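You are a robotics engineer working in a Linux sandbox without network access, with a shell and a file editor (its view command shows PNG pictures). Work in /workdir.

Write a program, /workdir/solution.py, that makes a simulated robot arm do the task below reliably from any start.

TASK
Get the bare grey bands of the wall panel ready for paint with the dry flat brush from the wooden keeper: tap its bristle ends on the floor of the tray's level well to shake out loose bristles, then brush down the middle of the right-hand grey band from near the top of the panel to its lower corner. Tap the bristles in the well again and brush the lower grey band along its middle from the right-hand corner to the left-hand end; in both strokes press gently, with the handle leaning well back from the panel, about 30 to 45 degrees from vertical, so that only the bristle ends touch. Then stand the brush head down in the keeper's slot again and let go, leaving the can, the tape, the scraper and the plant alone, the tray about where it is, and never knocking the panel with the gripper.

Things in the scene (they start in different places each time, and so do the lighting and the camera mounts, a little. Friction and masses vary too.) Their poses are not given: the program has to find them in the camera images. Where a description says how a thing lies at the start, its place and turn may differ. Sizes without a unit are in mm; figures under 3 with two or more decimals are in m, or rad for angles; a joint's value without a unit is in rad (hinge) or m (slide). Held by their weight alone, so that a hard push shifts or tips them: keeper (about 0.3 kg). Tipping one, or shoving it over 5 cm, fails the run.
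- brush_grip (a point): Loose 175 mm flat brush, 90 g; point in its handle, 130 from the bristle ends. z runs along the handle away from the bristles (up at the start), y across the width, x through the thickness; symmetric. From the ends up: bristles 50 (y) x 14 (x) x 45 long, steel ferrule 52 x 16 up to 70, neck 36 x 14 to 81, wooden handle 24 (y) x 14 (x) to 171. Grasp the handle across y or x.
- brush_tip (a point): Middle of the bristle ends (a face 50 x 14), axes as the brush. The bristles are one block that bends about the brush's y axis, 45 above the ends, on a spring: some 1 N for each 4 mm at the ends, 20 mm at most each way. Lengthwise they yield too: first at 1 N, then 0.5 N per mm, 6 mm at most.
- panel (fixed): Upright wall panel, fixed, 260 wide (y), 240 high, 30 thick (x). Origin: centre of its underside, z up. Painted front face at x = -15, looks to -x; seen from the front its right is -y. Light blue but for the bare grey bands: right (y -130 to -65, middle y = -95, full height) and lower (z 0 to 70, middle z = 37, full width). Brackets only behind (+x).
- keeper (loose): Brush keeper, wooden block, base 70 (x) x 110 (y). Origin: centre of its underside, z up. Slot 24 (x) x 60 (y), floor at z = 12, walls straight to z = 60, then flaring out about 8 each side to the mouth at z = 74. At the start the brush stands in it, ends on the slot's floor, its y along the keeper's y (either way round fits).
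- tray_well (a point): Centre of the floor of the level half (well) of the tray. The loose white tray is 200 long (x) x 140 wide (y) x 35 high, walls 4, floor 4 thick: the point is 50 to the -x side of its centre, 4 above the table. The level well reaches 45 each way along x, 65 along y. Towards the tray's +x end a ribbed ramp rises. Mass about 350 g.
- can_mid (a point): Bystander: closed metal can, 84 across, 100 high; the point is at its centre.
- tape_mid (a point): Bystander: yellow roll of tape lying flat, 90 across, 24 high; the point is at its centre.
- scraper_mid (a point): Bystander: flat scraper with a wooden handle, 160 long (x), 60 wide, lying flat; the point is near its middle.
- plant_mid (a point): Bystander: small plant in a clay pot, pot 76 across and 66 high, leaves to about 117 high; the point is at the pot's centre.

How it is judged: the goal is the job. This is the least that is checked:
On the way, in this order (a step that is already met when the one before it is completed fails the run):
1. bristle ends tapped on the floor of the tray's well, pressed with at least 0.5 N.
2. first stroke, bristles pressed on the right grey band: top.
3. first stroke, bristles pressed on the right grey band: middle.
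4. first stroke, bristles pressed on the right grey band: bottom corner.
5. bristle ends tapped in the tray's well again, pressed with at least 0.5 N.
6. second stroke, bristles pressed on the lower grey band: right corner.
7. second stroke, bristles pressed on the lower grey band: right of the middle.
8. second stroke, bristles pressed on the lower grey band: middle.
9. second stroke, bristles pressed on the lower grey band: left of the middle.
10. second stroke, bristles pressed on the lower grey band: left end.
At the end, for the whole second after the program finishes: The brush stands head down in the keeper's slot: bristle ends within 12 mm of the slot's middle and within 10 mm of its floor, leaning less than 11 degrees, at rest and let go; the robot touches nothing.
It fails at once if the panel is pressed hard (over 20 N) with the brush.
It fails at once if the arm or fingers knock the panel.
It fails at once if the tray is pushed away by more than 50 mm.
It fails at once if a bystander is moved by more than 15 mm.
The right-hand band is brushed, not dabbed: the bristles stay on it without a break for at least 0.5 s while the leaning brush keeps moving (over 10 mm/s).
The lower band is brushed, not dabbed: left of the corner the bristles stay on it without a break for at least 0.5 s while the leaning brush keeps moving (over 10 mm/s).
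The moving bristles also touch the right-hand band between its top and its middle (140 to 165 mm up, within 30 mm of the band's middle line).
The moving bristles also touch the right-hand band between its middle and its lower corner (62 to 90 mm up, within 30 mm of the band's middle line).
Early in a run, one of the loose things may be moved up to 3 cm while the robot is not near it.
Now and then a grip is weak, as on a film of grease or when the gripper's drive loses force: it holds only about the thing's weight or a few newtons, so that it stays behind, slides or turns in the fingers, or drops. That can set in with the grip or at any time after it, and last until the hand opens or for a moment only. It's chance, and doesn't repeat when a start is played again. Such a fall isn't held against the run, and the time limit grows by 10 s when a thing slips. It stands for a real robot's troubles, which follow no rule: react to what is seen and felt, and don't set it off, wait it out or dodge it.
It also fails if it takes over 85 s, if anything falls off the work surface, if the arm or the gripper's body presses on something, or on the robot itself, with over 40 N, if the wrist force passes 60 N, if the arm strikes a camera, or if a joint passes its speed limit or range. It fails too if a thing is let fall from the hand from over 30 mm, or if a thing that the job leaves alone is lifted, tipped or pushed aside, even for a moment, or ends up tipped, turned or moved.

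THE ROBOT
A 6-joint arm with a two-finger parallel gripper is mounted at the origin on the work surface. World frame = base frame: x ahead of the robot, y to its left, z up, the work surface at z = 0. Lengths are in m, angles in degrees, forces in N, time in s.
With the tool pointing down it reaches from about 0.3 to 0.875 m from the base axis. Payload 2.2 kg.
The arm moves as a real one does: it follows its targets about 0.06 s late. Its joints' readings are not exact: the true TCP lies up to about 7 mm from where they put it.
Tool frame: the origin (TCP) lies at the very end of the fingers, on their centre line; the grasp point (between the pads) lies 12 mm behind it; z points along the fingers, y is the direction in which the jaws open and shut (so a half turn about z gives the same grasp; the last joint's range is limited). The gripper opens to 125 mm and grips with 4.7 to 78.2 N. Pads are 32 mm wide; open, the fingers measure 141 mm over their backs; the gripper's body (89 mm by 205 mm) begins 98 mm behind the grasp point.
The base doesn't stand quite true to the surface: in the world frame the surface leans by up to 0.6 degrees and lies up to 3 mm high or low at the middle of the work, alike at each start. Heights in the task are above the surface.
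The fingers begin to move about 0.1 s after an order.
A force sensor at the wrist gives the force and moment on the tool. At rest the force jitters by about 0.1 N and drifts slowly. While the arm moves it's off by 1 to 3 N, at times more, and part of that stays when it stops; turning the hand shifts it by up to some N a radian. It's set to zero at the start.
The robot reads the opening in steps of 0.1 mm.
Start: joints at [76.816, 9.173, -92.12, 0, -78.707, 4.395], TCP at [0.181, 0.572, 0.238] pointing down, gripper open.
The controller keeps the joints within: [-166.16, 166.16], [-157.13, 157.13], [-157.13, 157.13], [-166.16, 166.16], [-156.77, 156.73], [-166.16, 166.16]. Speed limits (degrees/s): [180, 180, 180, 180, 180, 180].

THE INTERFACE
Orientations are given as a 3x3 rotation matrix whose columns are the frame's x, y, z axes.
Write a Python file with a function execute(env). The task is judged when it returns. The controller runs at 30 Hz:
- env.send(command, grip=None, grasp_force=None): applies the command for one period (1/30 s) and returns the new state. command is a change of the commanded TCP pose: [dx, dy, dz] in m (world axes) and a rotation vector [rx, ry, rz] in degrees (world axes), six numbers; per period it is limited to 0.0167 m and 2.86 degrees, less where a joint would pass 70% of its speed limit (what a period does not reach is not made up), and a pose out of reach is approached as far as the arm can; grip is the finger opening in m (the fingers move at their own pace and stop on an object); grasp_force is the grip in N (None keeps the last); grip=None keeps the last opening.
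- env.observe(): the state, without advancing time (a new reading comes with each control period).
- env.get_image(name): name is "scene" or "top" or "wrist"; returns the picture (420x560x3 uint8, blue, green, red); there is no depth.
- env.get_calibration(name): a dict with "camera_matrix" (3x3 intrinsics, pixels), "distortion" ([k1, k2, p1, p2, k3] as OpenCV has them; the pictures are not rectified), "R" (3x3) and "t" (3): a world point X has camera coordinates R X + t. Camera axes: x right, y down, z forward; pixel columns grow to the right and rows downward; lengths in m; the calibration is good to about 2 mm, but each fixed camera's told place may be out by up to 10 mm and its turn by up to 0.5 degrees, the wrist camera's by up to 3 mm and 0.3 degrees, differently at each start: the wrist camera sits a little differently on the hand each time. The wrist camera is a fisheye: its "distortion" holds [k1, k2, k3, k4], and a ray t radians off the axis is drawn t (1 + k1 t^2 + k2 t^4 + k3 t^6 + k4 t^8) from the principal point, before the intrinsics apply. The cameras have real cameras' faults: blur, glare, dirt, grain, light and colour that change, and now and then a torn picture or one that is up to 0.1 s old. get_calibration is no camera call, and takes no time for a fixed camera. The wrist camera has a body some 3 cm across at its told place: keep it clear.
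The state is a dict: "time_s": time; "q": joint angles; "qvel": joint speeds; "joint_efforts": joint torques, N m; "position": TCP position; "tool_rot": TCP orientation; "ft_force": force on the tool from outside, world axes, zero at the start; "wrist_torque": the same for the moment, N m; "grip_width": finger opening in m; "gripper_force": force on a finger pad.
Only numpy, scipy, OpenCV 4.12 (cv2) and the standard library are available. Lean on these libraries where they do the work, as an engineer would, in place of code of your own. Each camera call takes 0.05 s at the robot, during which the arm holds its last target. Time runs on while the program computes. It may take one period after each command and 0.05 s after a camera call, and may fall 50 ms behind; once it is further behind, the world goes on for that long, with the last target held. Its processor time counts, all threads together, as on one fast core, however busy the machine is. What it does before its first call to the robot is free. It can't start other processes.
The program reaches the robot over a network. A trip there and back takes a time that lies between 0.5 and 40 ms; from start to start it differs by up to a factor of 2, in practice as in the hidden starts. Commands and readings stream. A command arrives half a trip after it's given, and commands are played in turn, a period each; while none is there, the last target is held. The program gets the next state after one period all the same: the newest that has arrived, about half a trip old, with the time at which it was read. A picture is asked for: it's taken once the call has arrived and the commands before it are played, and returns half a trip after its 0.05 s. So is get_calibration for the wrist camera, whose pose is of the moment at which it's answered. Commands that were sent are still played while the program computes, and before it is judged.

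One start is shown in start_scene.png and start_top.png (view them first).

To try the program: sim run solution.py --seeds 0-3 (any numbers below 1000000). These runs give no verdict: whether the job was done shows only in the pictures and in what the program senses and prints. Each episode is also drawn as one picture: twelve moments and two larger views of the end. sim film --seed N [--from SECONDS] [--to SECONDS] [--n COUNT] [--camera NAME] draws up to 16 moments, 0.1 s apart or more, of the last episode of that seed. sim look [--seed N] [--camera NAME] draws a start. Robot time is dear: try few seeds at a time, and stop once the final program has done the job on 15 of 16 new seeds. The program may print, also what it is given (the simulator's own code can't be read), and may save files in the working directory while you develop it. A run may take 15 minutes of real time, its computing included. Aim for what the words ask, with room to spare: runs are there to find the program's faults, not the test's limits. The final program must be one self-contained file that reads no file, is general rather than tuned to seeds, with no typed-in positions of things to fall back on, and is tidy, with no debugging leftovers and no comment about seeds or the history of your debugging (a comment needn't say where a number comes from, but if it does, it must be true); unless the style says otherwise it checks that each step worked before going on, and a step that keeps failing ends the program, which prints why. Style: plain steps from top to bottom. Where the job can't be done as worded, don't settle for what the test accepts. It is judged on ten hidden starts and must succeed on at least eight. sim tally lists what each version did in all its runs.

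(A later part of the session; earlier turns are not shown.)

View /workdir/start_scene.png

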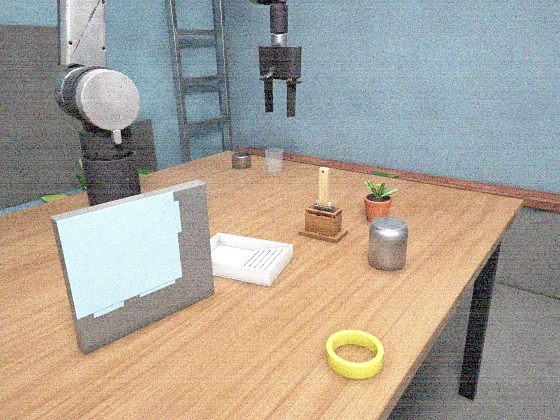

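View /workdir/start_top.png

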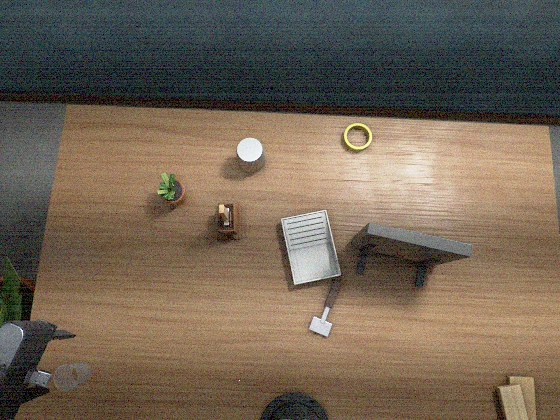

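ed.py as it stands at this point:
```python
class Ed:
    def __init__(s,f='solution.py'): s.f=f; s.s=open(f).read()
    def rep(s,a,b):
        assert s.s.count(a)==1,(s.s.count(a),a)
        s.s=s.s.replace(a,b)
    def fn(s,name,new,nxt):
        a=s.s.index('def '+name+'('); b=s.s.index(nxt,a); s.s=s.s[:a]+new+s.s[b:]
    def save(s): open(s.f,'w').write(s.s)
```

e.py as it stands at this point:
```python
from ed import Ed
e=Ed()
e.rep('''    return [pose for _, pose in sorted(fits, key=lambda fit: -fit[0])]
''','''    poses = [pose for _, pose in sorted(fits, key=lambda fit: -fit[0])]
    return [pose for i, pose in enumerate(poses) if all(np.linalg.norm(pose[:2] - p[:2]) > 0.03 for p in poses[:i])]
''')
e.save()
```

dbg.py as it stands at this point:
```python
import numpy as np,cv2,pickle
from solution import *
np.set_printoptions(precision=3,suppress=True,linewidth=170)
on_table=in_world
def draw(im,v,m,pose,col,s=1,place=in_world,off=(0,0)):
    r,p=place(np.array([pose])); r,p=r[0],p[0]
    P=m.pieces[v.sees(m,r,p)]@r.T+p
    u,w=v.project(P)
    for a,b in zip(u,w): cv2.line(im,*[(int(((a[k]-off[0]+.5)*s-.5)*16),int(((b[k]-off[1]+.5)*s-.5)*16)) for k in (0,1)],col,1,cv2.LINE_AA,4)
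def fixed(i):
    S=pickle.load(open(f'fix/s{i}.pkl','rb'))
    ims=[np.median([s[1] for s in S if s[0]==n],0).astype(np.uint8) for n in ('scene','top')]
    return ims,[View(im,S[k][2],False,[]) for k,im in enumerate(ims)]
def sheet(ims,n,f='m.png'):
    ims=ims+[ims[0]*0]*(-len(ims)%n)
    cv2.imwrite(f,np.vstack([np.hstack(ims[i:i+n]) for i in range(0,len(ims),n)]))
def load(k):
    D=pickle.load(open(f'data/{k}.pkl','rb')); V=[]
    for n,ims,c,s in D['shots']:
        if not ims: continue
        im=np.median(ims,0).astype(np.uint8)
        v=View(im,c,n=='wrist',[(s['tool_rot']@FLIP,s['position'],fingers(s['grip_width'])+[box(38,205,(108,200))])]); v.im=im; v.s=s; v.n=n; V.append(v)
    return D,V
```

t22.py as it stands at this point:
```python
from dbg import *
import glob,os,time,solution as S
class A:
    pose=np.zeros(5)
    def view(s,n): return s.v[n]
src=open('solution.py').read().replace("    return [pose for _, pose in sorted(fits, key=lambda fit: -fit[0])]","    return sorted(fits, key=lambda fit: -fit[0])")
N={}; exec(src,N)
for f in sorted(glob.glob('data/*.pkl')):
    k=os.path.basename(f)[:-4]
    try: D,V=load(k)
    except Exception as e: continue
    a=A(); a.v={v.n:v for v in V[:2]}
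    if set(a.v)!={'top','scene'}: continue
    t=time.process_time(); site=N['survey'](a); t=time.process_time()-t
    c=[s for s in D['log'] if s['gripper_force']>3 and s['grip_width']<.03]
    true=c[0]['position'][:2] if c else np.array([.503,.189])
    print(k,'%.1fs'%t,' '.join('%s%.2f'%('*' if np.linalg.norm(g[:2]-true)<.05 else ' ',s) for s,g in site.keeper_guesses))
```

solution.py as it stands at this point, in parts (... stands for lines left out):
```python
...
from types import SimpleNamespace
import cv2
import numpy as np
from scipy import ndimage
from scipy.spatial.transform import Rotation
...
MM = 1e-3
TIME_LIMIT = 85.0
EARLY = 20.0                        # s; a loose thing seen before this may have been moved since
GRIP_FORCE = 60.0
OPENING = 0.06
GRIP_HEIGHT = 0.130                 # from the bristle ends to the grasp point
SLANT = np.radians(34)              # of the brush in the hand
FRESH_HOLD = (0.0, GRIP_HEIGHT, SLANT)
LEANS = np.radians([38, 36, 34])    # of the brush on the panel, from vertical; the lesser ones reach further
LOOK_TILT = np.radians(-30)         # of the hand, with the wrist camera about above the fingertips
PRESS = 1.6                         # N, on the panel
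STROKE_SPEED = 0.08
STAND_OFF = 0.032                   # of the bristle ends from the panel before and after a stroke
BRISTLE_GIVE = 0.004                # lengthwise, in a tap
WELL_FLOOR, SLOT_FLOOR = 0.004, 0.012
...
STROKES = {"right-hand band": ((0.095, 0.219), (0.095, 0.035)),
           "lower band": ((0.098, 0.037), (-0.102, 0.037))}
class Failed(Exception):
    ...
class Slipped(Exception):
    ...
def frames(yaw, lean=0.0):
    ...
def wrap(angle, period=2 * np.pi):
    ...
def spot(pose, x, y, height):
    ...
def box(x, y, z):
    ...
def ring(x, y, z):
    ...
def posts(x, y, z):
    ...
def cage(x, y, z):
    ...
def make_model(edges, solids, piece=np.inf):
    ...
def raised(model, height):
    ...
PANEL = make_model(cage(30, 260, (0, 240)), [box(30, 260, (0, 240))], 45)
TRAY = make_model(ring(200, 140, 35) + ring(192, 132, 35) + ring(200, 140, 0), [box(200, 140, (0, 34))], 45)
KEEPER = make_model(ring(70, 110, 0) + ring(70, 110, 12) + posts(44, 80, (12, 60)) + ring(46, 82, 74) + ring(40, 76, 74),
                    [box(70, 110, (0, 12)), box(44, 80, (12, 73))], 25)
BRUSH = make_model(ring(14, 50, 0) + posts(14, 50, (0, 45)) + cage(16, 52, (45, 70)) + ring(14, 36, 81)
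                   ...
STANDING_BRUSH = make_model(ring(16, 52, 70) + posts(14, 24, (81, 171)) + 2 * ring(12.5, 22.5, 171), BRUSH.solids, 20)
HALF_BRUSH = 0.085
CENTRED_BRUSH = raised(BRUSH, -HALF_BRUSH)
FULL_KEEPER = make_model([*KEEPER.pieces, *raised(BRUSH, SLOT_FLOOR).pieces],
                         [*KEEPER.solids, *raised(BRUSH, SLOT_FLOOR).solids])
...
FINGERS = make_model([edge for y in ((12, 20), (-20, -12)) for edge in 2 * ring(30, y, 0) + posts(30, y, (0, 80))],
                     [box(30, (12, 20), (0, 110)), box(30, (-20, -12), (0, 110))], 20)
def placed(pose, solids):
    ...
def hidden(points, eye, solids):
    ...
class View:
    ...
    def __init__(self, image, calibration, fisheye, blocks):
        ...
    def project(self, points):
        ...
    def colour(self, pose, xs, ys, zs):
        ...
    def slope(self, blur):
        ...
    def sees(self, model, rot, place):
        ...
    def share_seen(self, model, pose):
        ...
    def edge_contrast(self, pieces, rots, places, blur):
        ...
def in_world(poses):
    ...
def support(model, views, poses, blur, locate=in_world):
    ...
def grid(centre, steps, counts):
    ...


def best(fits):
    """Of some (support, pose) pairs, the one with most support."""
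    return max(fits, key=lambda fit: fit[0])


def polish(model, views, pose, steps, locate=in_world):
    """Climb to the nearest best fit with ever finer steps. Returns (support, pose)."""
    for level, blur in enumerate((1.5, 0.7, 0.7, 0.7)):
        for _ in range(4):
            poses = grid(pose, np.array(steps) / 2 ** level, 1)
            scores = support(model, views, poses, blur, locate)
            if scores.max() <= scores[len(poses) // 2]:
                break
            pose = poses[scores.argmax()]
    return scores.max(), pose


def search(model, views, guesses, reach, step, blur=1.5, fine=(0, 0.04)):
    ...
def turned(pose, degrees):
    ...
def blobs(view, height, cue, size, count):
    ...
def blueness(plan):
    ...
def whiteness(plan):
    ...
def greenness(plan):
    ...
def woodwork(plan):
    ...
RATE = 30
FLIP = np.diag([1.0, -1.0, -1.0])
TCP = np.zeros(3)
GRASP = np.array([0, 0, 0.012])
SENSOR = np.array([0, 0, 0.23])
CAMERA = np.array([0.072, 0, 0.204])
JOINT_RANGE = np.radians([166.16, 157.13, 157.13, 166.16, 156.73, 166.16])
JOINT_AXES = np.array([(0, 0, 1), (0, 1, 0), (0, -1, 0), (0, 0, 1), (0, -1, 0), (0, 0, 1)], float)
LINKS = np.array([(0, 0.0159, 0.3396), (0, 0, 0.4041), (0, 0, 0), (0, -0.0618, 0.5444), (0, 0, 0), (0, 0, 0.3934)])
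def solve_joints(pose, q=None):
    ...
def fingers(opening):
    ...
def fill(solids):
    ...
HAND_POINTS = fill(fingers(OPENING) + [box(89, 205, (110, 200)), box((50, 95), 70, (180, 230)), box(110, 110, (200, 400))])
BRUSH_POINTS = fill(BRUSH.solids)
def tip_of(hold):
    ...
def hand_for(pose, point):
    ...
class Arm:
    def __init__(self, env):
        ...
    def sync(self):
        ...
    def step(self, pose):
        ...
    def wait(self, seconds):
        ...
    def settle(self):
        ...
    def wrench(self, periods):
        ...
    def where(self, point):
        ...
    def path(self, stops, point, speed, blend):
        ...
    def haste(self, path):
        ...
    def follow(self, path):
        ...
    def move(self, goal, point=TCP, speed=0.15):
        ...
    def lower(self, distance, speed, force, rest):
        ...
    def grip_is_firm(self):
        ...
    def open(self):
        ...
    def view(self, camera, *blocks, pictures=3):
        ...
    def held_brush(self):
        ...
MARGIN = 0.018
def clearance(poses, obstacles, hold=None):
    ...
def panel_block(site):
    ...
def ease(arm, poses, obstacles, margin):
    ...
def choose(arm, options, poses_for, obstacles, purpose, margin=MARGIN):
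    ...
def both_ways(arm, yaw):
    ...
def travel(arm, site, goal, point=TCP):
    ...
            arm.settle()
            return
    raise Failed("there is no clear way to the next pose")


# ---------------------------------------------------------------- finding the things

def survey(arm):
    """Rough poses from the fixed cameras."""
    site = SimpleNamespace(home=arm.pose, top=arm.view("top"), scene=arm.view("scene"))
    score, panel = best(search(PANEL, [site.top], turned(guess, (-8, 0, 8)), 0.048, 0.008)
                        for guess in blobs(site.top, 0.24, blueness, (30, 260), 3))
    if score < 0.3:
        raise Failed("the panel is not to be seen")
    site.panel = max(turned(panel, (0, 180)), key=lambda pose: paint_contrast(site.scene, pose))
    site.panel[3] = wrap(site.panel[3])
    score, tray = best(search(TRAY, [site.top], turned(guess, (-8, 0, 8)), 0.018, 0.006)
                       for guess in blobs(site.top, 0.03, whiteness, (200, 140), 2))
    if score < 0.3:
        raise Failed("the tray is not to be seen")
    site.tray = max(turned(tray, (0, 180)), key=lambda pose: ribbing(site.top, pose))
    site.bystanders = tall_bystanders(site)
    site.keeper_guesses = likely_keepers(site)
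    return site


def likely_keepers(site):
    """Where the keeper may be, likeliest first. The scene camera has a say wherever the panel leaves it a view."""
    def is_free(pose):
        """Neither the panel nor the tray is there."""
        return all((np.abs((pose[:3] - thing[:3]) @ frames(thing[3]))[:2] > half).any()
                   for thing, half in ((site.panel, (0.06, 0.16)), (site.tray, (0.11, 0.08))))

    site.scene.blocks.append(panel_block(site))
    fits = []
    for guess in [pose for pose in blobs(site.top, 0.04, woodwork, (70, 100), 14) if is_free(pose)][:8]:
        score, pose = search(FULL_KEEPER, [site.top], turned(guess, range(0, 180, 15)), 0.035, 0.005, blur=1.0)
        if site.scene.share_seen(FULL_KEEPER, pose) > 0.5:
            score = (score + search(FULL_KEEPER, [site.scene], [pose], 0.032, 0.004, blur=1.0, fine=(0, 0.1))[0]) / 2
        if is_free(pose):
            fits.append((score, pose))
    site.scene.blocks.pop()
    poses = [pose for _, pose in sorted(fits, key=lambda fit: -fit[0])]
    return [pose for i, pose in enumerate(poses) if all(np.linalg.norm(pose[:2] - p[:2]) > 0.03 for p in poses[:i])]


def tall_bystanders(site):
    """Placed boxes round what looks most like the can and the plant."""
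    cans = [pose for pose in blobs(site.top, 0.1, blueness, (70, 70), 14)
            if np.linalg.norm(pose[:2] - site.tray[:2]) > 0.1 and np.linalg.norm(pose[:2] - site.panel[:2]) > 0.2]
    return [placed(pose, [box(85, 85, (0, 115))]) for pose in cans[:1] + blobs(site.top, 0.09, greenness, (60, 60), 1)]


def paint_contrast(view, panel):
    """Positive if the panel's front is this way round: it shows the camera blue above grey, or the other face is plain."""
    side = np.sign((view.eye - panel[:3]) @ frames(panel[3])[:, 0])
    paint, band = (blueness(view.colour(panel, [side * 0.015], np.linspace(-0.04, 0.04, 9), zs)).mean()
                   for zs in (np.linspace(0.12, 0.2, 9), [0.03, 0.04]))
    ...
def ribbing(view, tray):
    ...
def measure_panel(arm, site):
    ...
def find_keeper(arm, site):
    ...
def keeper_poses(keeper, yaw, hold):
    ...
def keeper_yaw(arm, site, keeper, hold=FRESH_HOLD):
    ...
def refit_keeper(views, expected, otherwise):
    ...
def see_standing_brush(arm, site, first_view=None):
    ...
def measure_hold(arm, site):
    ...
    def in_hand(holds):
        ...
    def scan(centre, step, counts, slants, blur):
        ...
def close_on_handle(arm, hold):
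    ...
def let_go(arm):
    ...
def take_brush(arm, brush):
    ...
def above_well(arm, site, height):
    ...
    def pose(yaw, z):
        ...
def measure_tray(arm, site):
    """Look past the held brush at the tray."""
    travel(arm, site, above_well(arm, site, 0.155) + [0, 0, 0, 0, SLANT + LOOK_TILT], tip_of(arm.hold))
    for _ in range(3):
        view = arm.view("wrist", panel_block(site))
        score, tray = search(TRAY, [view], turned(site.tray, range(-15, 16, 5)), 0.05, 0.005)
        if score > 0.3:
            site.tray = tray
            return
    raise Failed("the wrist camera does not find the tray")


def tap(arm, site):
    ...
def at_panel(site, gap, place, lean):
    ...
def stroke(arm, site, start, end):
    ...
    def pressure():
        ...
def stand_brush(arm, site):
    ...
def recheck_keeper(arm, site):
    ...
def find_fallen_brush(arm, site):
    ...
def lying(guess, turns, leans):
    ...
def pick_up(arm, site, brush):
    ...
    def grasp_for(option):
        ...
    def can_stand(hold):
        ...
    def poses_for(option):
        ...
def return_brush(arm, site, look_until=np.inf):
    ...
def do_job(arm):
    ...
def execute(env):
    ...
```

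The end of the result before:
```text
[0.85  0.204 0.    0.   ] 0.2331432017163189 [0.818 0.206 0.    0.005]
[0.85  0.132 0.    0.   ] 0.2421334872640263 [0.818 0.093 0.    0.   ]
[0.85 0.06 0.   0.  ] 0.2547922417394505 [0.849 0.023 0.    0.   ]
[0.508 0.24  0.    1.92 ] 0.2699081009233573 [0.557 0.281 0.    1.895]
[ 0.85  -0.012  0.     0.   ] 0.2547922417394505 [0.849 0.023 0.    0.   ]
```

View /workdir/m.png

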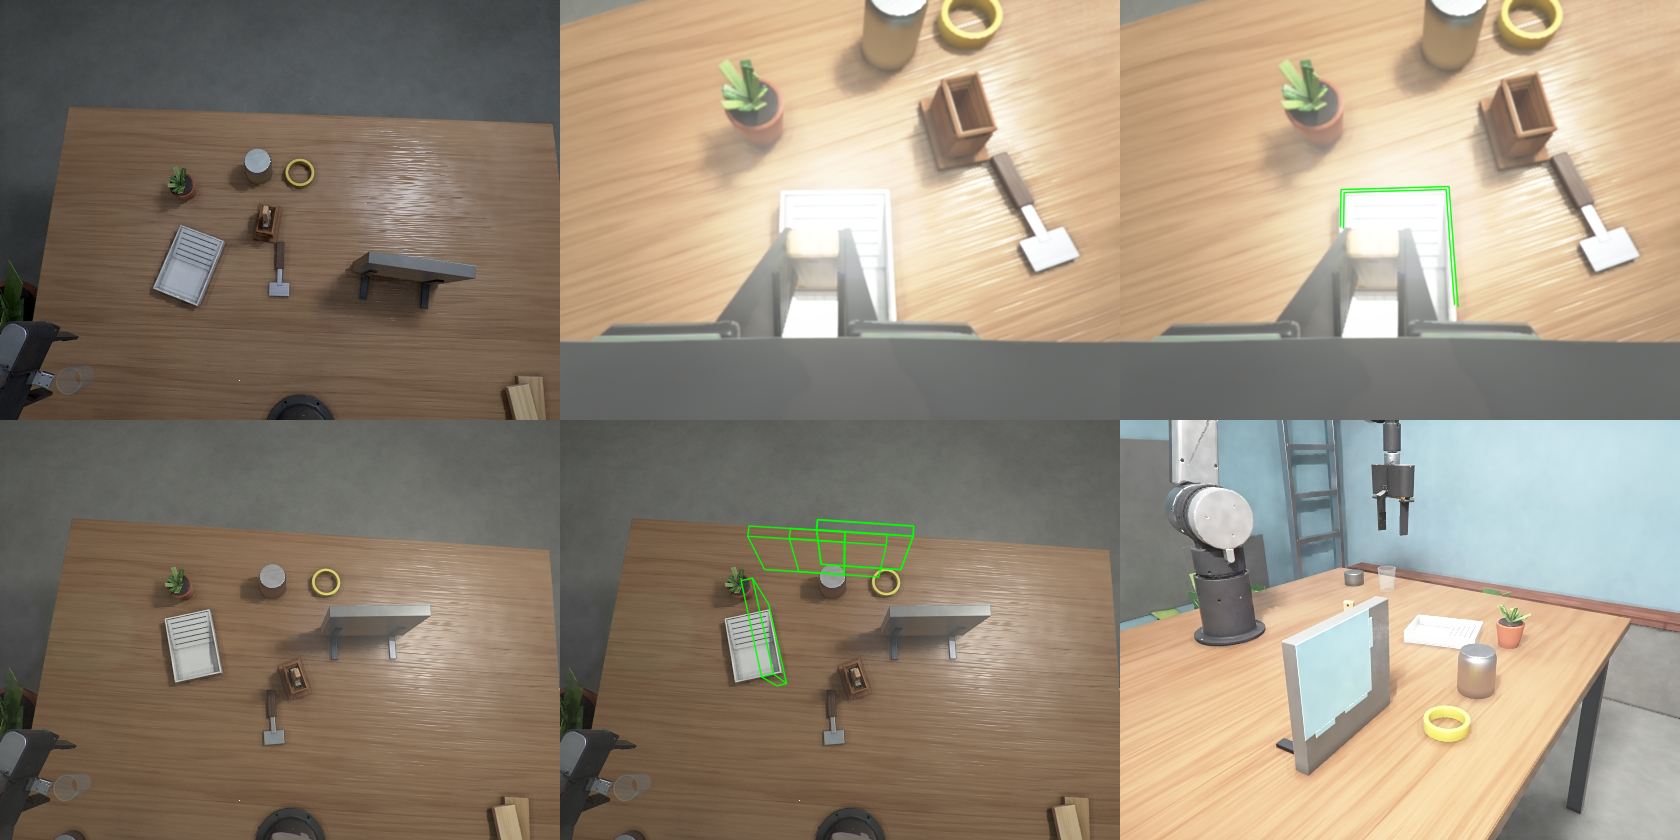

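```bash
cd /workdir && mkdir -p st && cat > probe3.py <<'EOF'
import pickle,numpy as np
def execute(env):
    s=env.observe(); shots=[]
    for n in ('top','scene'):
        im=np.median([env.get_image(n) for _ in range(3)],0).astype(np.uint8)
        shots.append((n,[im],env.get_calibration(n),s))
    k='%.6f'%shots[0][2]['t'][0]; print(k)
    pickle.dump({'shots':shots,'log':[]},open('data/p%s.pkl'%k,'wb'))
EOF
sim run probe3.py --seeds 500-529 | grep -c ran
cat > e.py <<'EOF'
from ed import Ed
e=Ed()
e.fn('survey','''def survey(arm):
    """Rough poses from the fixed cameras."""
    site = SimpleNamespace(home=arm.pose)
    for _ in range(3):
        site.top, site.scene = arm.view("top"), arm.view("scene")
        guesses = blobs(site.top, 0.24, blueness, (30, 260), 10) + blobs(site.top, 0.24, whiteness, (30, 260), 3)
        fits = ranked(search(PANEL, [site.top], turned(guess, (-8, 0, 8)), 0.048, 0.008) for guess in guesses)
        panel_score, panel = best(second_opinion(PANEL, site.scene, fit) for fit in fits[:4])
        guesses = blobs(site.top, 0.03, whiteness, (200, 140), 3) + blobs(site.top, 0.03, blueness, (200, 140), 2)
        tray_score, tray = best(search(TRAY, [site.top], turned(guess, (-8, 0, 8)), 0.024, 0.006) for guess in guesses)
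        if min(panel_score, tray_score) > 0.27:
            break
    else:
        raise Failed("the panel and the tray are not both to be seen")
    site.panel = max(turned(panel, (0, 180)), key=lambda pose: paint_contrast(site.scene, pose))
    site.panel[3] = wrap(site.panel[3])
    site.tray = max(turned(tray, (0, 180)), key=lambda pose: ribbing(site.top, pose))
    site.bystanders = tall_bystanders(site)
    site.keeper_guesses = likely_keepers(site)
    return site


def second_opinion(model, view, fit):
    """A fit with its support averaged with what another camera gives it, if that camera can see the place."""
    score, pose = fit
    if view.share_seen(model, pose) > 0.5:
        score = (score + search(model, [view], [pose], 0.032, 0.004, blur=1.0, fine=(0, 0.06))[0]) / 2
    return score, pose


def likely_keepers(site):
    """Where the keeper may be, likeliest first."""
    def is_free(pose):
        """Neither the panel nor the tray is there."""
        return all((np.abs((pose[:3] - thing[:3]) @ frames(thing[3]))[:2] > half).any()
                   for thing, half in ((site.panel, (0.06, 0.16)), (site.tray, (0.11, 0.08))))

    guesses = [pose for pose in blobs(site.top, 0.04, woodwork, (70, 100), 14) if is_free(pose)][:8]
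    fits = [search(FULL_KEEPER, [site.top], turned(guess, range(0, 180, 15)), 0.035, 0.005, blur=1.0) for guess in guesses]
    site.scene.blocks.append(panel_block(site))
    fits = ranked(second_opinion(FULL_KEEPER, site.scene, fit) for fit in fits if is_free(fit[1]))
    site.scene.blocks.pop()
    return [pose for _, pose in fits]


''','def tall_bystanders')
e.rep('''def polish(''','''def ranked(fits):
    """Some (support, pose) pairs, best first, with only the best of those that share a place."""
    fits = sorted(fits, key=lambda fit: -fit[0])
    return [fit for i, fit in enumerate(fits) if all(np.linalg.norm(fit[1][:2] - p[:2]) > 0.03 for _, p in fits[:i])]


def polish(''')
e.rep('''    """Look past the held brush at the tray."""''','''    """Look past the held brush at the tray, in case it has been moved."""''')
e.rep('''        if score > 0.3:
            site.tray = tray
            return
    raise Failed("the wrist camera does not find the tray")
''','''        if score > 0.2:
            site.tray = tray
            return
    print("The wrist camera does not make out the tray: feeling for the well where the top camera saw it.")
''')
e.save()
EOF
python3 e.py; cat > t25.py <<'EOF'
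from dbg import *
import glob,os,time
class A:
    pose=np.zeros(5)
    def view(s,n): return s.v[n]
src=open('solution.py').read().replace("    return [pose for _, pose in fits]","    site.ks=[s for s,_ in fits]\n    return [pose for _, pose in fits]").replace("        if min(panel_score","        site.ps=sorted([second_opinion(PANEL, site.scene, fit)[0] for fit in fits[:4]])[::-1]; site.ts=tray_score\n        if min(panel_score")
N={}; exec(src,N); out=[]
for f in sorted(glob.glob('data/*.pkl')):
    k=os.path.basename(f)[:-4]
    try: D,V=load(k)
    except Exception as e: continue
    a=A(); a.v={v.n:v for v in V[:2]}
    if set(a.v)!={'top','scene'}: continue
    t=time.process_time()
    try: site=N['survey'](a)
    except Exception as e: print(k,e); continue
    t=time.process_time()-t; v=site.top
    print(len(out),k,'%.1fs'%t,'P',np.array(site.ps[:2]),'yaw %.2f paint %.2f'%(site.panel[3],paint_contrast(site.scene,site.panel)),'T %.2f'%site.ts,'rib %.1f'%(ribbing(v,site.tray)/ribbing(v,site.tray+[0,0,0,np.pi])),'yaw %.2f'%wrap(site.tray[3]),'K',np.array(site.ks[:2]))
    im=v.im.copy(); draw(im,v,PANEL,site.panel,(0,255,0)); draw(im,v,make_model(ring(200,140,35)+ring((-95,-5),130,4),TRAY.solids*0),site.tray,(255,0,0))
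    u,w=v.project(np.r_[site.keeper_guesses[0][:2],.04][None]); cv2.circle(im,(int(u[0]),int(w[0])),26,(0,0,255),1)
    im=im[140:340,120:520].copy(); cv2.putText(im,str(len(out)),(3,18),0,.6,(0,255,255),2); out.append(im)
sheet(out[:28],4); sheet(out[28:],4,'m2.png')
EOF
OMP_NUM_THREADS=1 OPENBLAS_NUM_THREADS=1 python3 t25.py
```

View /workdir/m2.png

View /workdir/m.png

```text
30
0 0.0104 3.0s P [0.589 0.368] yaw -0.17 paint 0.19 T 0.71 rib 61.2 yaw -0.14 K [0.446 0.365]
1 0.0210 3.3s P [0.603 0.262] yaw 0.00 paint 0.23 T 0.67 rib 46.8 yaw -0.24 K [0.551 0.31 ]
2 0.0274 3.1s P [0.5   0.238] yaw 0.09 paint 0.22 T 0.65 rib 97.1 yaw 0.28 K [0.439 0.305]
3 0.0302 3.0s P [0.593 0.436] yaw -0.10 paint 0.19 T 0.70 rib 51.3 yaw 0.26 K [0.502 0.337]
4 0.0328 3.1s P [0.581 0.249] yaw -0.05 paint 0.24 T 0.67 rib 120.5 yaw -0.16 K [0.568 0.33 ]
5 0.0362 2.9s P [0.601 0.308] yaw 0.00 paint 0.14 T 0.69 rib 116.4 yaw -0.32 K [0.502 0.369]
6 0.0374 2.9s P [0.523 0.217] yaw -0.24 paint 0.28 T 0.54 rib 112.9 yaw 0.00 K [0.479 0.232]
7 0.0423 3.1s P [0.61  0.251] yaw -0.06 paint 0.26 T 0.69 rib 85.2 yaw 0.14 K [0.49  0.421]
8 0.0481 3.1s P [0.551 0.325] yaw -0.03 paint 0.24 T 0.70 rib 59.1 yaw 0.25 K [0.449 0.29 ]
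9 0.0541 2.9s P [0.593 0.419] yaw -0.16 paint 0.23 T 0.54 rib 25.7 yaw -0.16 K [0.43  0.305]
10 0.0557 2.9s P [0.596 0.242] yaw -0.09 paint 0.16 T 0.63 rib 117.8 yaw -0.31 K [0.558 0.351]
11 0.0581 2.8s P [0.591 0.378] yaw 0.07 paint 0.27 T 0.70 rib 78.2 yaw 0.29 K [0.454 0.334]
12 0.0593 2.7s P [0.582 0.319] yaw -0.02 paint 0.20 T 0.68 rib 54.9 yaw -0.19 K [0.521 0.313]
13 0.0643 2.3s P [0.54  0.295] yaw 0.10 paint 0.15 T 0.65 rib 94.1 yaw 0.28 K [0.434 0.284]
14 0.0653 2.7s P [0.558 0.311] yaw -0.12 paint 0.11 T 0.68 rib 79.1 yaw -0.22 K [0.54  0.461]
15 0.0717 2.6s P [0.598 0.294] yaw -0.12 paint 0.29 T 0.60 rib 41.5 yaw 0.08 K [0.317 0.257]
16 0.0766 2.8s P [0.554 0.299] yaw -0.04 paint 0.25 T 0.72 rib 126.5 yaw -0.06 K [0.548 0.469]
17 0.0813 2.9s P [0.523 0.244] yaw -0.16 paint 0.16 T 0.64 rib 80.5 yaw -0.26 K [0.487 0.25 ]
18 0.0840 2.4s P [0.575 0.294] yaw -0.17 paint 0.17 T 0.63 rib 67.6 yaw 0.07 K [0.487 0.287]
19 0.0854 2.6s P [0.572 0.257] yaw 0.05 paint 0.23 T 0.64 rib 110.8 yaw -0.30 K [0.428 0.321]
20 0.0915 2.7s P [0.568 0.257] yaw -0.19 paint 0.14 T 0.67 rib 89.4 yaw 0.22 K [0.411 0.289]
21 0.0963 2.7s P [0.608 0.276] yaw -0.02 paint 0.36 T 0.69 rib 185.7 yaw 0.03 K [0.595 0.35 ]
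22 0.1006 2.1s P [0.539 0.325] yaw 0.12 paint 0.23 T 0.72 rib 44.3 yaw 0.15 K [0.512 0.248]
23 0.1092 2.3s P [0.604 0.329] yaw -0.23 paint 0.25 T 0.70 rib 56.4 yaw -0.25 K [0.513 0.343]
24 0.1119 2.6s P [0.605 0.246] yaw -0.14 paint 0.28 T 0.65 rib 498.4 yaw -0.19 K [0.52  0.454]
25 0.1503 2.8s P [0.573 0.309] yaw -0.23 paint 0.17 T 0.66 rib 106.2 yaw 0.12 K [0.455 0.263]
26 p0.021943 2.7s P [0.539 0.493] yaw 0.04 paint 0.07 T 0.62 rib 126.0 yaw -0.06 K [0.401 0.315]
27 p0.030202 2.5s P [0.577 0.321] yaw -0.04 paint 0.24 T 0.64 rib 132.8 yaw -0.09 K [0.469 0.401]
28 p0.030814 2.9s P [0.524 0.251] yaw -0.14 paint 0.24 T 0.55 rib 137.3 yaw 0.25 K [0.385 0.22 ]
29 p0.033267 2.2s P [0.536 0.27 ] yaw -0.22 paint 0.34 T 0.65 rib 66.5 yaw 0.16 K [0.559 0.324]
30 p0.034590 3.1s P [0.587 0.305] yaw 0.03 paint 0.15 T 0.68 rib 109.3 yaw -0.13 K [0.463 0.252]
31 p0.034830 2.8s P [0.509 0.216] yaw -0.09 paint 0.01 T 0.66 rib 217.6 yaw 0.27 K [0.434 0.372]
32 p0.042838 2.9s P [0.577 0.25 ] yaw -0.00 paint 0.26 T 0.70 rib 90.5 yaw -0.08 K [0.492 0.299]
33 p0.047260 2.9s P [0.568 0.381] yaw -0.18 paint 0.08 T 0.68 rib 70.3 yaw 0.31 K [0.496 0.354]
34 p0.051543 3.0s P [0.517 0.233] yaw -0.02 paint 0.16 T 0.65 rib 270.2 yaw 0.08 K [0.476 0.315]
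35 p0.052781 2.7s P [0.603 0.244] yaw 0.02 paint 0.15 T 0.71 rib 87.4 yaw 0.04 K [0.473 0.292]
36 p0.053691 2.7s P [0.625 0.318] yaw -0.19 paint 0.22 T 0.73 rib 69.4 yaw 0.10 K [0.599 0.315]
37 p0.061012 2.9s P [0.548 0.25 ] yaw 0.06 paint 0.04 T 0.71 rib 69.0 yaw -0.28 K [0.402 0.335]
38 p0.064454 3.2s P [0.535 0.392] yaw -0.09 paint 0.10 T 0.68 rib 41.0 yaw 0.17 K [0.448 0.322]
39 p0.066281 2.8s P [0.587 0.256] yaw -0.06 paint 0.30 T 0.67 rib 80.6 yaw 0.10 K [0.548 0.268]
40 p0.067433 2.9s P [0.549 0.236] yaw -0.25 paint 0.29 T 0.65 rib 196.7 yaw -0.03 K [0.541 0.302]
41 p0.067865 2.6s P [0.528 0.249] yaw 0.12 paint 0.24 T 0.64 rib 95.3 yaw -0.09 K [0.472 0.224]
42 p0.068774 2.6s P [0.587 0.343] yaw -0.10 paint 0.25 T 0.70 rib 190.1 yaw -0.16 K [0.399 0.318]
43 p0.069381 2.8s P [0.534 0.262] yaw 0.04 paint 0.06 T 0.66 rib 126.3 yaw -0.18 K [0.435 0.334]
44 p0.073598 2.6s P [0.58  0.401] yaw -0.04 paint 0.17 T 0.67 rib 88.4 yaw -0.15 K [0.493 0.374]
45 p0.074507 2.3s P [0.558 0.286] yaw 0.10 paint 0.24 T 0.72 rib 145.3 yaw 0.21 K [0.516 0.331]
46 p0.074633 3.1s P [0.547 0.243] yaw -0.21 paint 0.28 T 0.41 rib 81.6 yaw -0.02 K [0.43  0.419]
47 p0.079199 3.0s P [0.532 0.257] yaw 0.03 paint 0.23 T 0.67 rib 276.6 yaw 0.12 K [0.498 0.404]
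48 p0.081637 3.9s P [0.6   0.429] yaw -0.05 paint 0.20 T 0.66 rib 97.5 yaw 0.31 K [0.48  0.324]
49 p0.092493 3.6s P [0.6   0.234] yaw 0.08 paint 0.12 T 0.68 rib 236.2 yaw 0.05 K [0.499 0.297]
50 p0.092615 2.7s P [0.587 0.496] yaw -0.23 paint 0.19 T 0.65 rib 186.1 yaw -0.13 K [0.472 0.256]
51 p0.098385 2.5s P [0.571 0.254] yaw -0.13 paint 0.18 T 0.61 rib 130.7 yaw 0.03 K [0.43  0.291]
52 p0.100432 3.2s P [0.459 0.302] yaw -0.17 paint 0.06 T 0.69 rib 253.5 yaw 0.34 K [0.431 0.277]
53 p0.112339 2.6s P [0.467 0.209] yaw -0.06 paint 0.26 T 0.53 rib 46.2 yaw -0.23 K [0.441 0.217]
54 p0.125204 2.9s P [0.594 0.216] yaw -0.01 paint 0.25 T 0.66 rib 147.3 yaw -0.31 K [0.529 0.319]
55 p0.139931 3.8s P [0.588 0.303] yaw -0.18 paint 0.25 T 0.67 rib 74.9 yaw -0.28 K [0.515 0.386]
```

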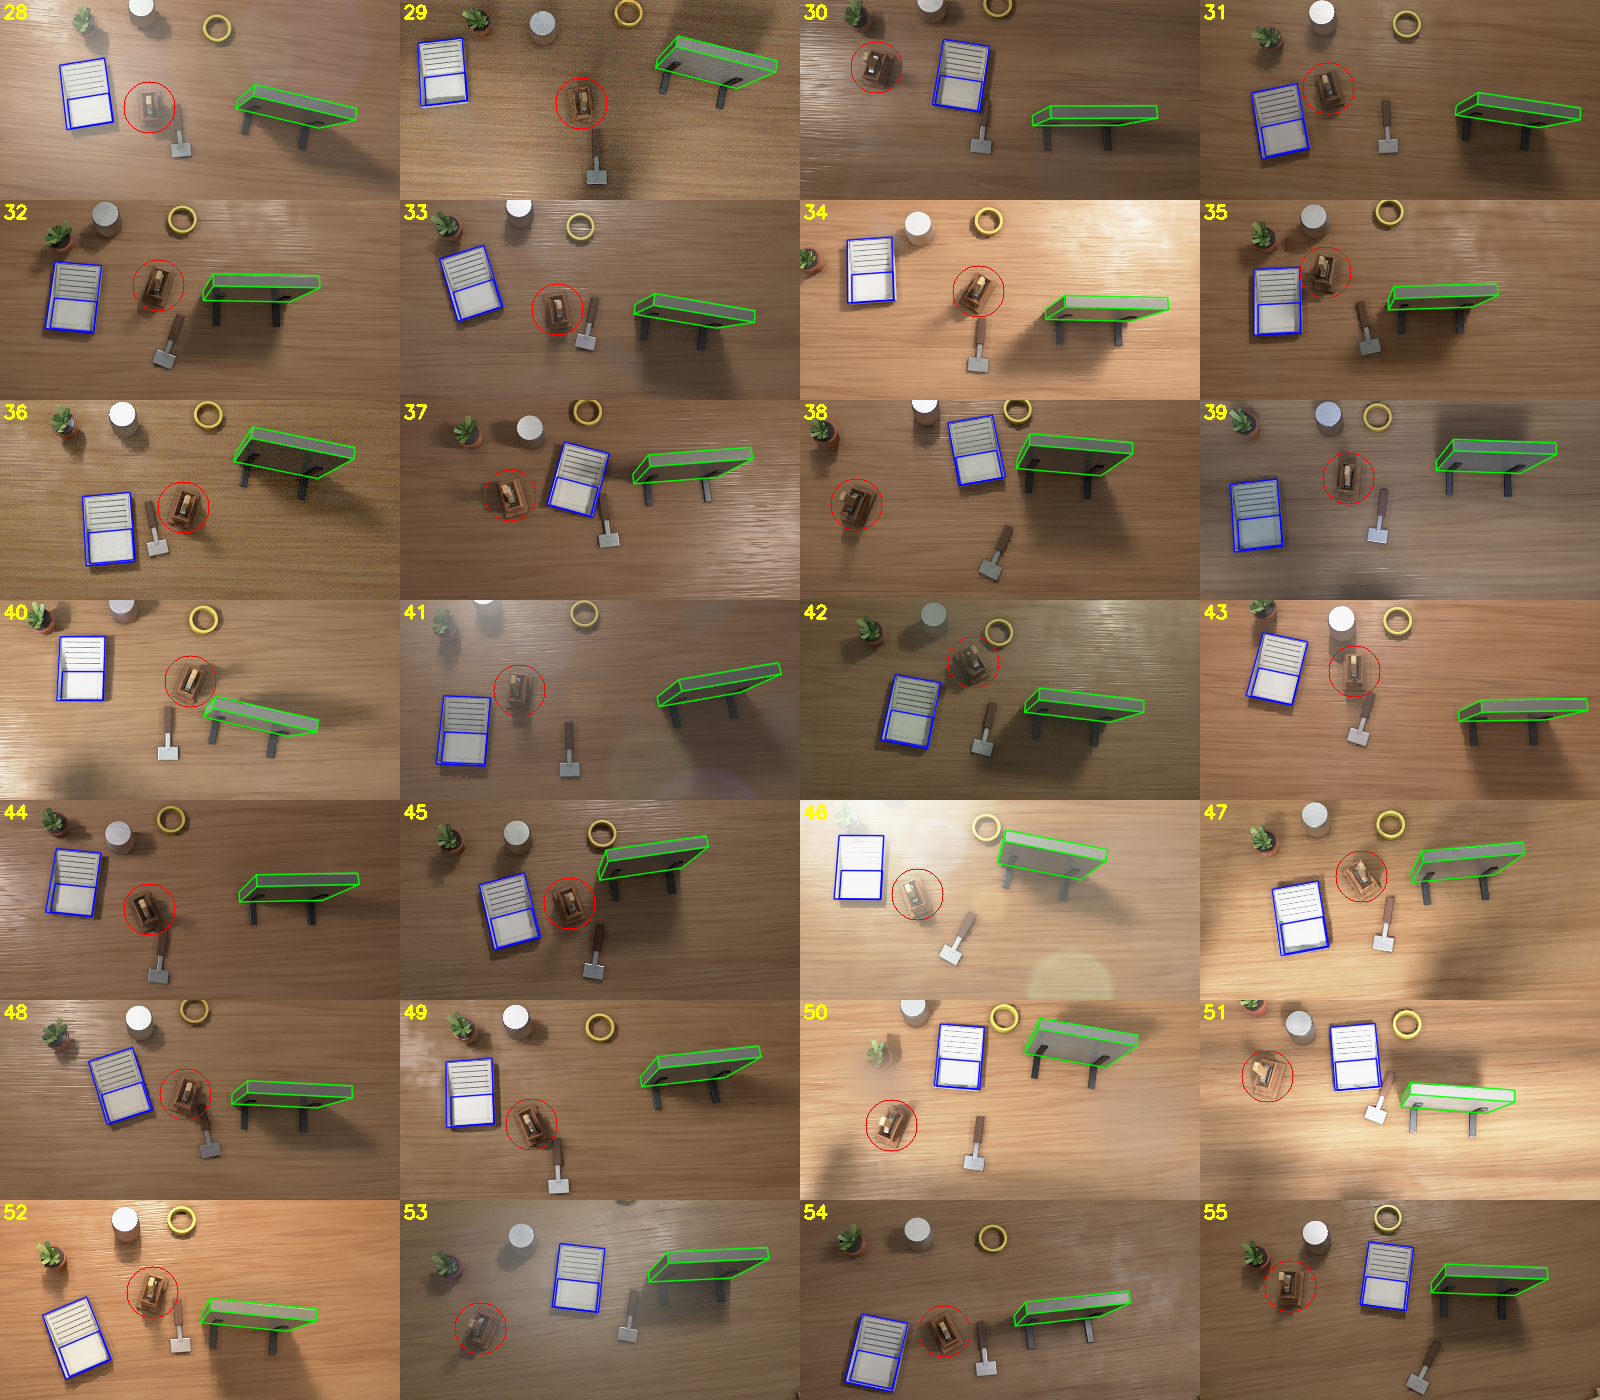

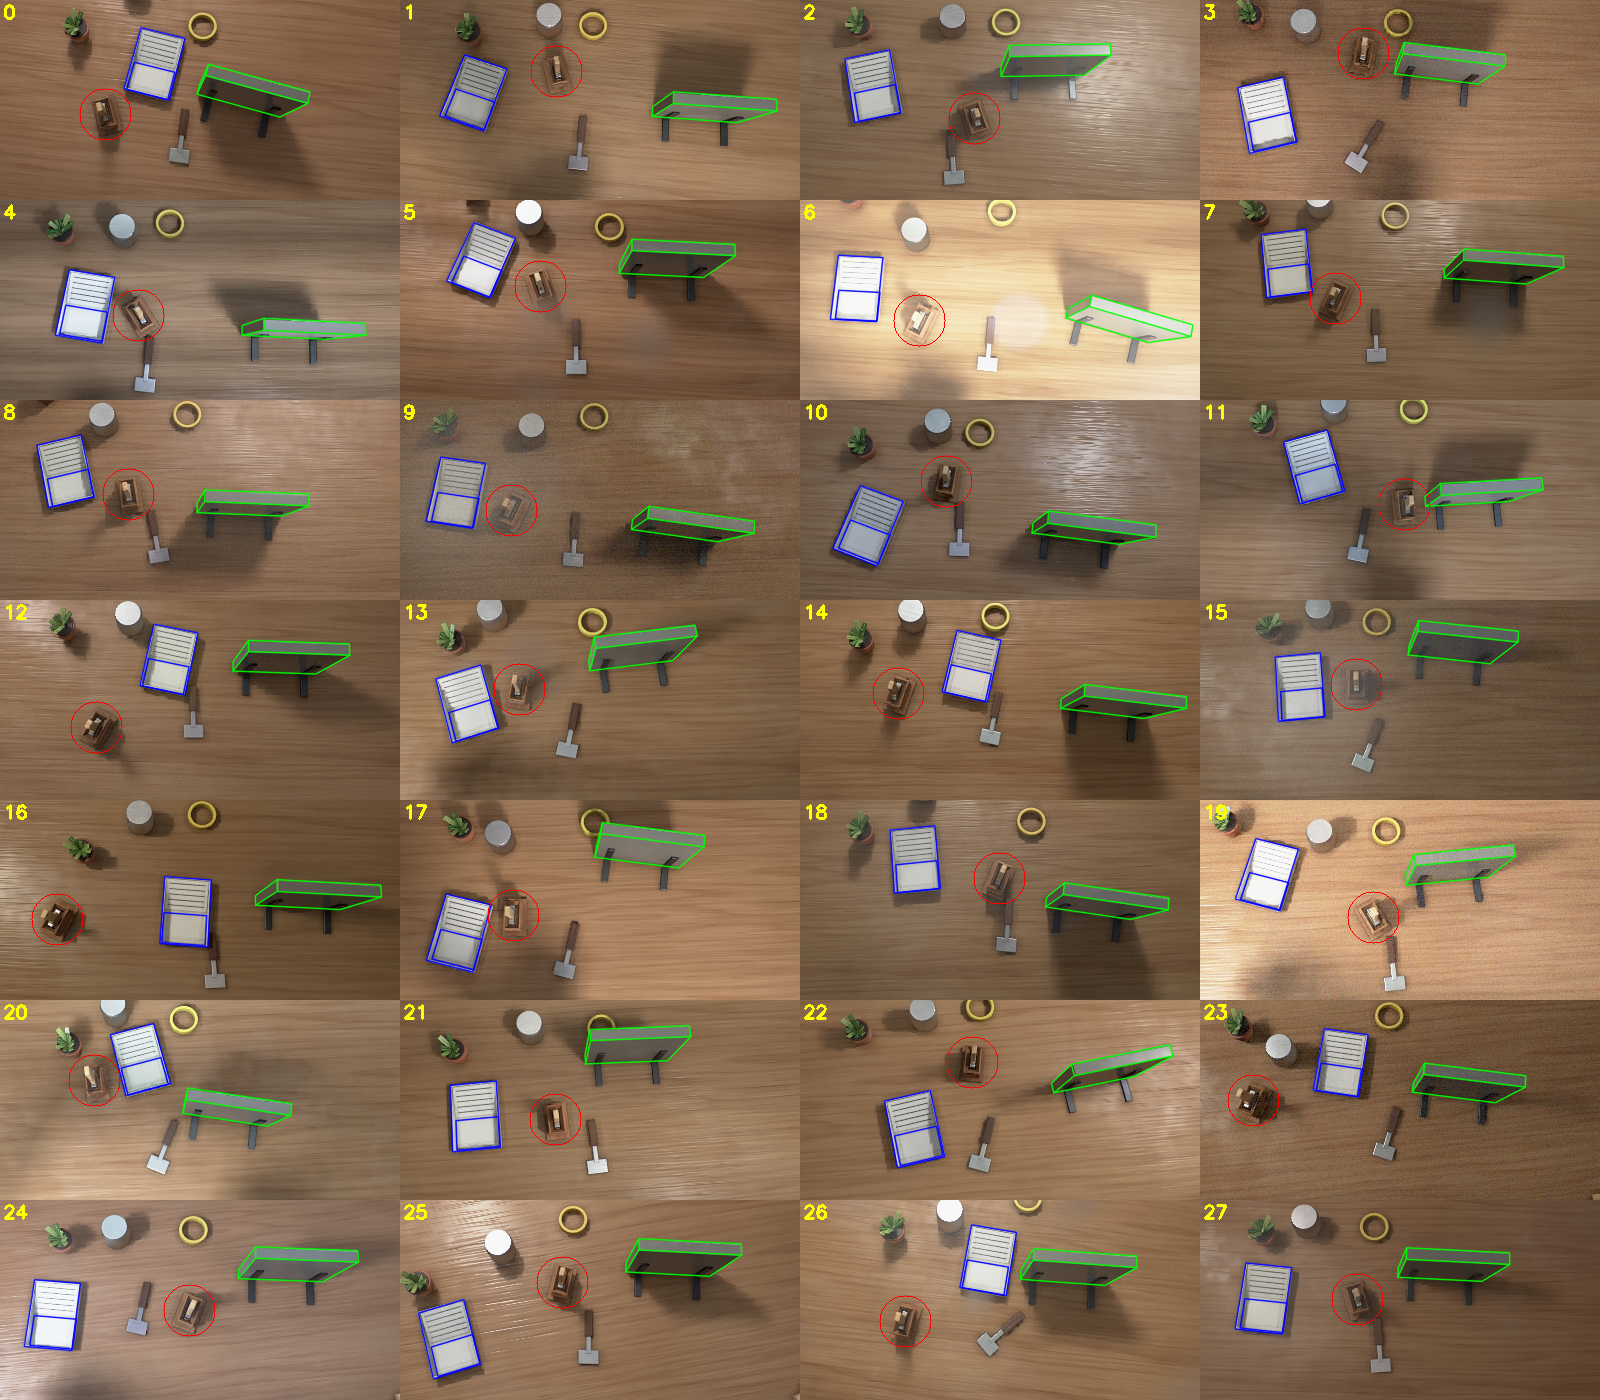

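```bash
cd /workdir && cat > t26.py <<'EOF'
from dbg import *
import glob,os
out=[]
for f in sorted(glob.glob('data/*.pkl')):
    k=os.path.basename(f)[:-4]
    try: D,V=load(k)
    except Exception as e: continue
    v={v.n:v for v in V[:2]}
    if set(v)!={'top','scene'}: continue
    t,s=v['top'],v['scene']
    fit=best(search(PANEL,[t],turned(g,(-8,0,8)),.048,.008) for g in blobs(t,.24,blueness,(30,260),10)+blobs(t,.24,whiteness,(30,260),3))
    p=fit[1]; p[3]=wrap(p[3],np.pi)
    q=search(PANEL,[s],[p],.032,.004,blur=1.,fine=(0,.06))[1]
    def pc(p):
        a,b=(s.colour(p,[.015],np.linspace(-.04,.04,9),zs).mean((0,1)) for zs in (np.linspace(.12,.2,9),[.03,.04]))
        c,d=(s.colour(p,[-.015],np.linspace(-.04,.04,9),zs).mean((0,1)) for zs in (np.linspace(.12,.2,9),[.03,.04]))
        return a-b
    def back(p):
        a,b=(t.colour(p,[-.015],np.linspace(-.03,.03,9),zs).mean((0,1)) for zs in (np.linspace(.12,.2,9),[.03,.04]))
        return a-b
    print(k,'%.2f %.2f'%(paint_contrast(s,p),paint_contrast(s,q)),pc(q),'%.2f'%np.linalg.norm(pc(q)),back(p))
    if paint_contrast(s,p)<.075:
        im=s.im.copy(); draw(im,s,PANEL,p,(0,255,0)); out.append(im)
sheet(out,3)
EOF
python3 t26.py
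```

View /workdir/m.png

```text
0.0104 0.19 0.19 [0.57  0.499 0.324] 0.82 [0.036 0.017 0.004]
0.0210 0.23 0.23 [0.442 0.357 0.15 ] 0.59 [-0.032 -0.04  -0.049]
0.0274 0.22 0.22 [0.576 0.489 0.298] 0.81 [0.04  0.03  0.017]
0.0302 0.19 0.19 [0.429 0.37  0.18 ] 0.59 [0.114 0.097 0.077]
0.0328 0.24 0.26 [0.588 0.5   0.27 ] 0.82 [0.151 0.109 0.053]
0.0362 0.14 0.14 [0.514 0.457 0.312] 0.76 [-0.    -0.025 -0.052]
0.0374 0.28 0.28 [0.612 0.501 0.276] 0.84 [0.05  0.029 0.011]
0.0423 0.26 0.26 [0.67  0.58  0.352] 0.95 [-0.021 -0.057 -0.084]
0.0481 0.24 0.24 [0.644 0.561 0.348] 0.92 [0.032 0.03  0.01 ]
0.0541 0.23 0.23 [0.701 0.618 0.407] 1.02 [0.049 0.03  0.025]
0.0557 0.16 0.16 [0.511 0.449 0.295] 0.74 [0.091 0.053 0.029]
0.0581 0.27 0.28 [0.578 0.471 0.238] 0.78 [0.145 0.096 0.049]
0.0593 0.20 0.19 [0.537 0.466 0.282] 0.76 [-0.02  -0.037 -0.057]
0.0643 0.15 0.17 [0.585 0.505 0.358] 0.85 [-0.018 -0.018 -0.019]
0.0653 0.11 0.11 [0.503 0.426 0.335] 0.74 [ 0.091  0.015 -0.046]
0.0717 0.29 0.30 [0.542 0.423 0.182] 0.71 [ 0.015 -0.002 -0.012]
0.0766 0.25 0.24 [0.615 0.529 0.317] 0.87 [ 0.066 -0.004 -0.052]
0.0813 0.16 0.15 [0.299 0.222 0.09 ] 0.38 [0.078 0.065 0.046]
0.0840 0.17 0.17 [0.61  0.55  0.377] 0.90 [ 0.034  0.018 -0.015]
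0.0854 0.23 0.25 [0.535 0.439 0.229] 0.73 [0.112 0.075 0.029]
0.0915 0.14 0.15 [0.365 0.306 0.152] 0.50 [ 0.008 -0.005 -0.013]
0.0963 0.36 0.35 [0.669 0.491 0.256] 0.87 [0.13  0.104 0.071]
0.1006 0.23 0.23 [0.501 0.414 0.214] 0.68 [ 0.006 -0.035 -0.077]
0.1092 0.25 0.25 [0.571 0.479 0.257] 0.79 [ 0.04   0.007 -0.002]
0.1119 0.28 0.27 [0.611 0.509 0.281] 0.84 [ 0.023  0.004 -0.023]
0.1503 0.17 0.18 [0.461 0.395 0.224] 0.65 [ 0.027 -0.001 -0.023]
p0.021943 0.07 0.09 [0.336 0.295 0.187] 0.49 [ 0.008 -0.004 -0.016]
p0.030202 0.24 0.23 [0.538 0.453 0.246] 0.75 [ 0.02   0.    -0.024]
p0.030814 0.24 0.24 [0.606 0.522 0.309] 0.86 [ 0.028  0.001 -0.016]
p0.033267 0.34 0.34 [0.567 0.433 0.163] 0.73 [0.109 0.098 0.071]
p0.034590 0.15 0.16 [0.425 0.367 0.208] 0.60 [-0.006 -0.01  -0.02 ]
p0.034830 0.01 0.01 [0.323 0.27  0.253] 0.49 [ 0.064  0.017 -0.019]
p0.042838 0.26 0.26 [0.654 0.565 0.336] 0.93 [ 0.029 -0.014 -0.049]
p0.047260 0.08 0.08 [0.42  0.339 0.282] 0.61 [0.06  0.031 0.008]
p0.051543 0.16 0.16 [0.516 0.449 0.298] 0.75 [0.042 0.016 0.002]
p0.052781 0.15 0.15 [0.539 0.497 0.328] 0.80 [ 0.05   0.016 -0.005]
p0.053691 0.22 0.22 [0.573 0.493 0.29 ] 0.81 [-0.057 -0.005  0.004]
p0.061012 0.04 0.04 [0.272 0.25  0.174] 0.41 [0.115 0.068 0.019]
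p0.064454 0.10 0.10 [0.381 0.335 0.223] 0.55 [-0.011 -0.012 -0.02 ]
p0.066281 0.30 0.30 [0.588 0.463 0.225] 0.78 [0.062 0.036 0.001]
p0.067433 0.29 0.29 [0.601 0.48  0.255] 0.81 [0.068 0.051 0.036]
p0.067865 0.24 0.24 [0.668 0.587 0.371] 0.96 [ 0.056  0.02  -0.016]
p0.068774 0.25 0.25 [0.653 0.569 0.344] 0.93 [0.052 0.027 0.006]
p0.069381 0.06 0.06 [0.352 0.33  0.23 ] 0.53 [ 0.073  0.008 -0.048]
p0.073598 0.17 0.18 [0.474 0.407 0.238] 0.67 [ 0.044  0.006 -0.027]
p0.074507 0.24 0.24 [0.674 0.588 0.372] 0.97 [0.061 0.046 0.038]
p0.074633 0.28 0.27 [0.623 0.52  0.289] 0.86 [0.015 0.01  0.004]
p0.079199 0.23 0.23 [0.444 0.351 0.149] 0.58 [-0.099 -0.086 -0.079]
p0.081637 0.20 0.20 [0.553 0.475 0.29 ] 0.78 [ 0.029 -0.012 -0.037]
p0.092493 0.12 0.13 [0.382 0.334 0.195] 0.54 [ 0.026 -0.019 -0.051]
p0.092615 0.19 0.21 [0.433 0.343 0.163] 0.58 [0.101 0.081 0.053]
p0.098385 0.18 0.17 [0.419 0.354 0.187] 0.58 [0.13  0.111 0.074]
p0.100432 0.06 0.06 [0.341 0.307 0.225] 0.51 [0.107 0.066 0.031]
p0.112339 0.26 0.26 [0.668 0.576 0.347] 0.95 [-0.057 -0.067 -0.078]
p0.125204 0.25 0.25 [0.615 0.525 0.305] 0.86 [0.066 0.058 0.048]
p0.139931 0.25 0.24 [0.718 0.63  0.42 ] 1.04 [ 0.024 -0.012 -0.041]
```

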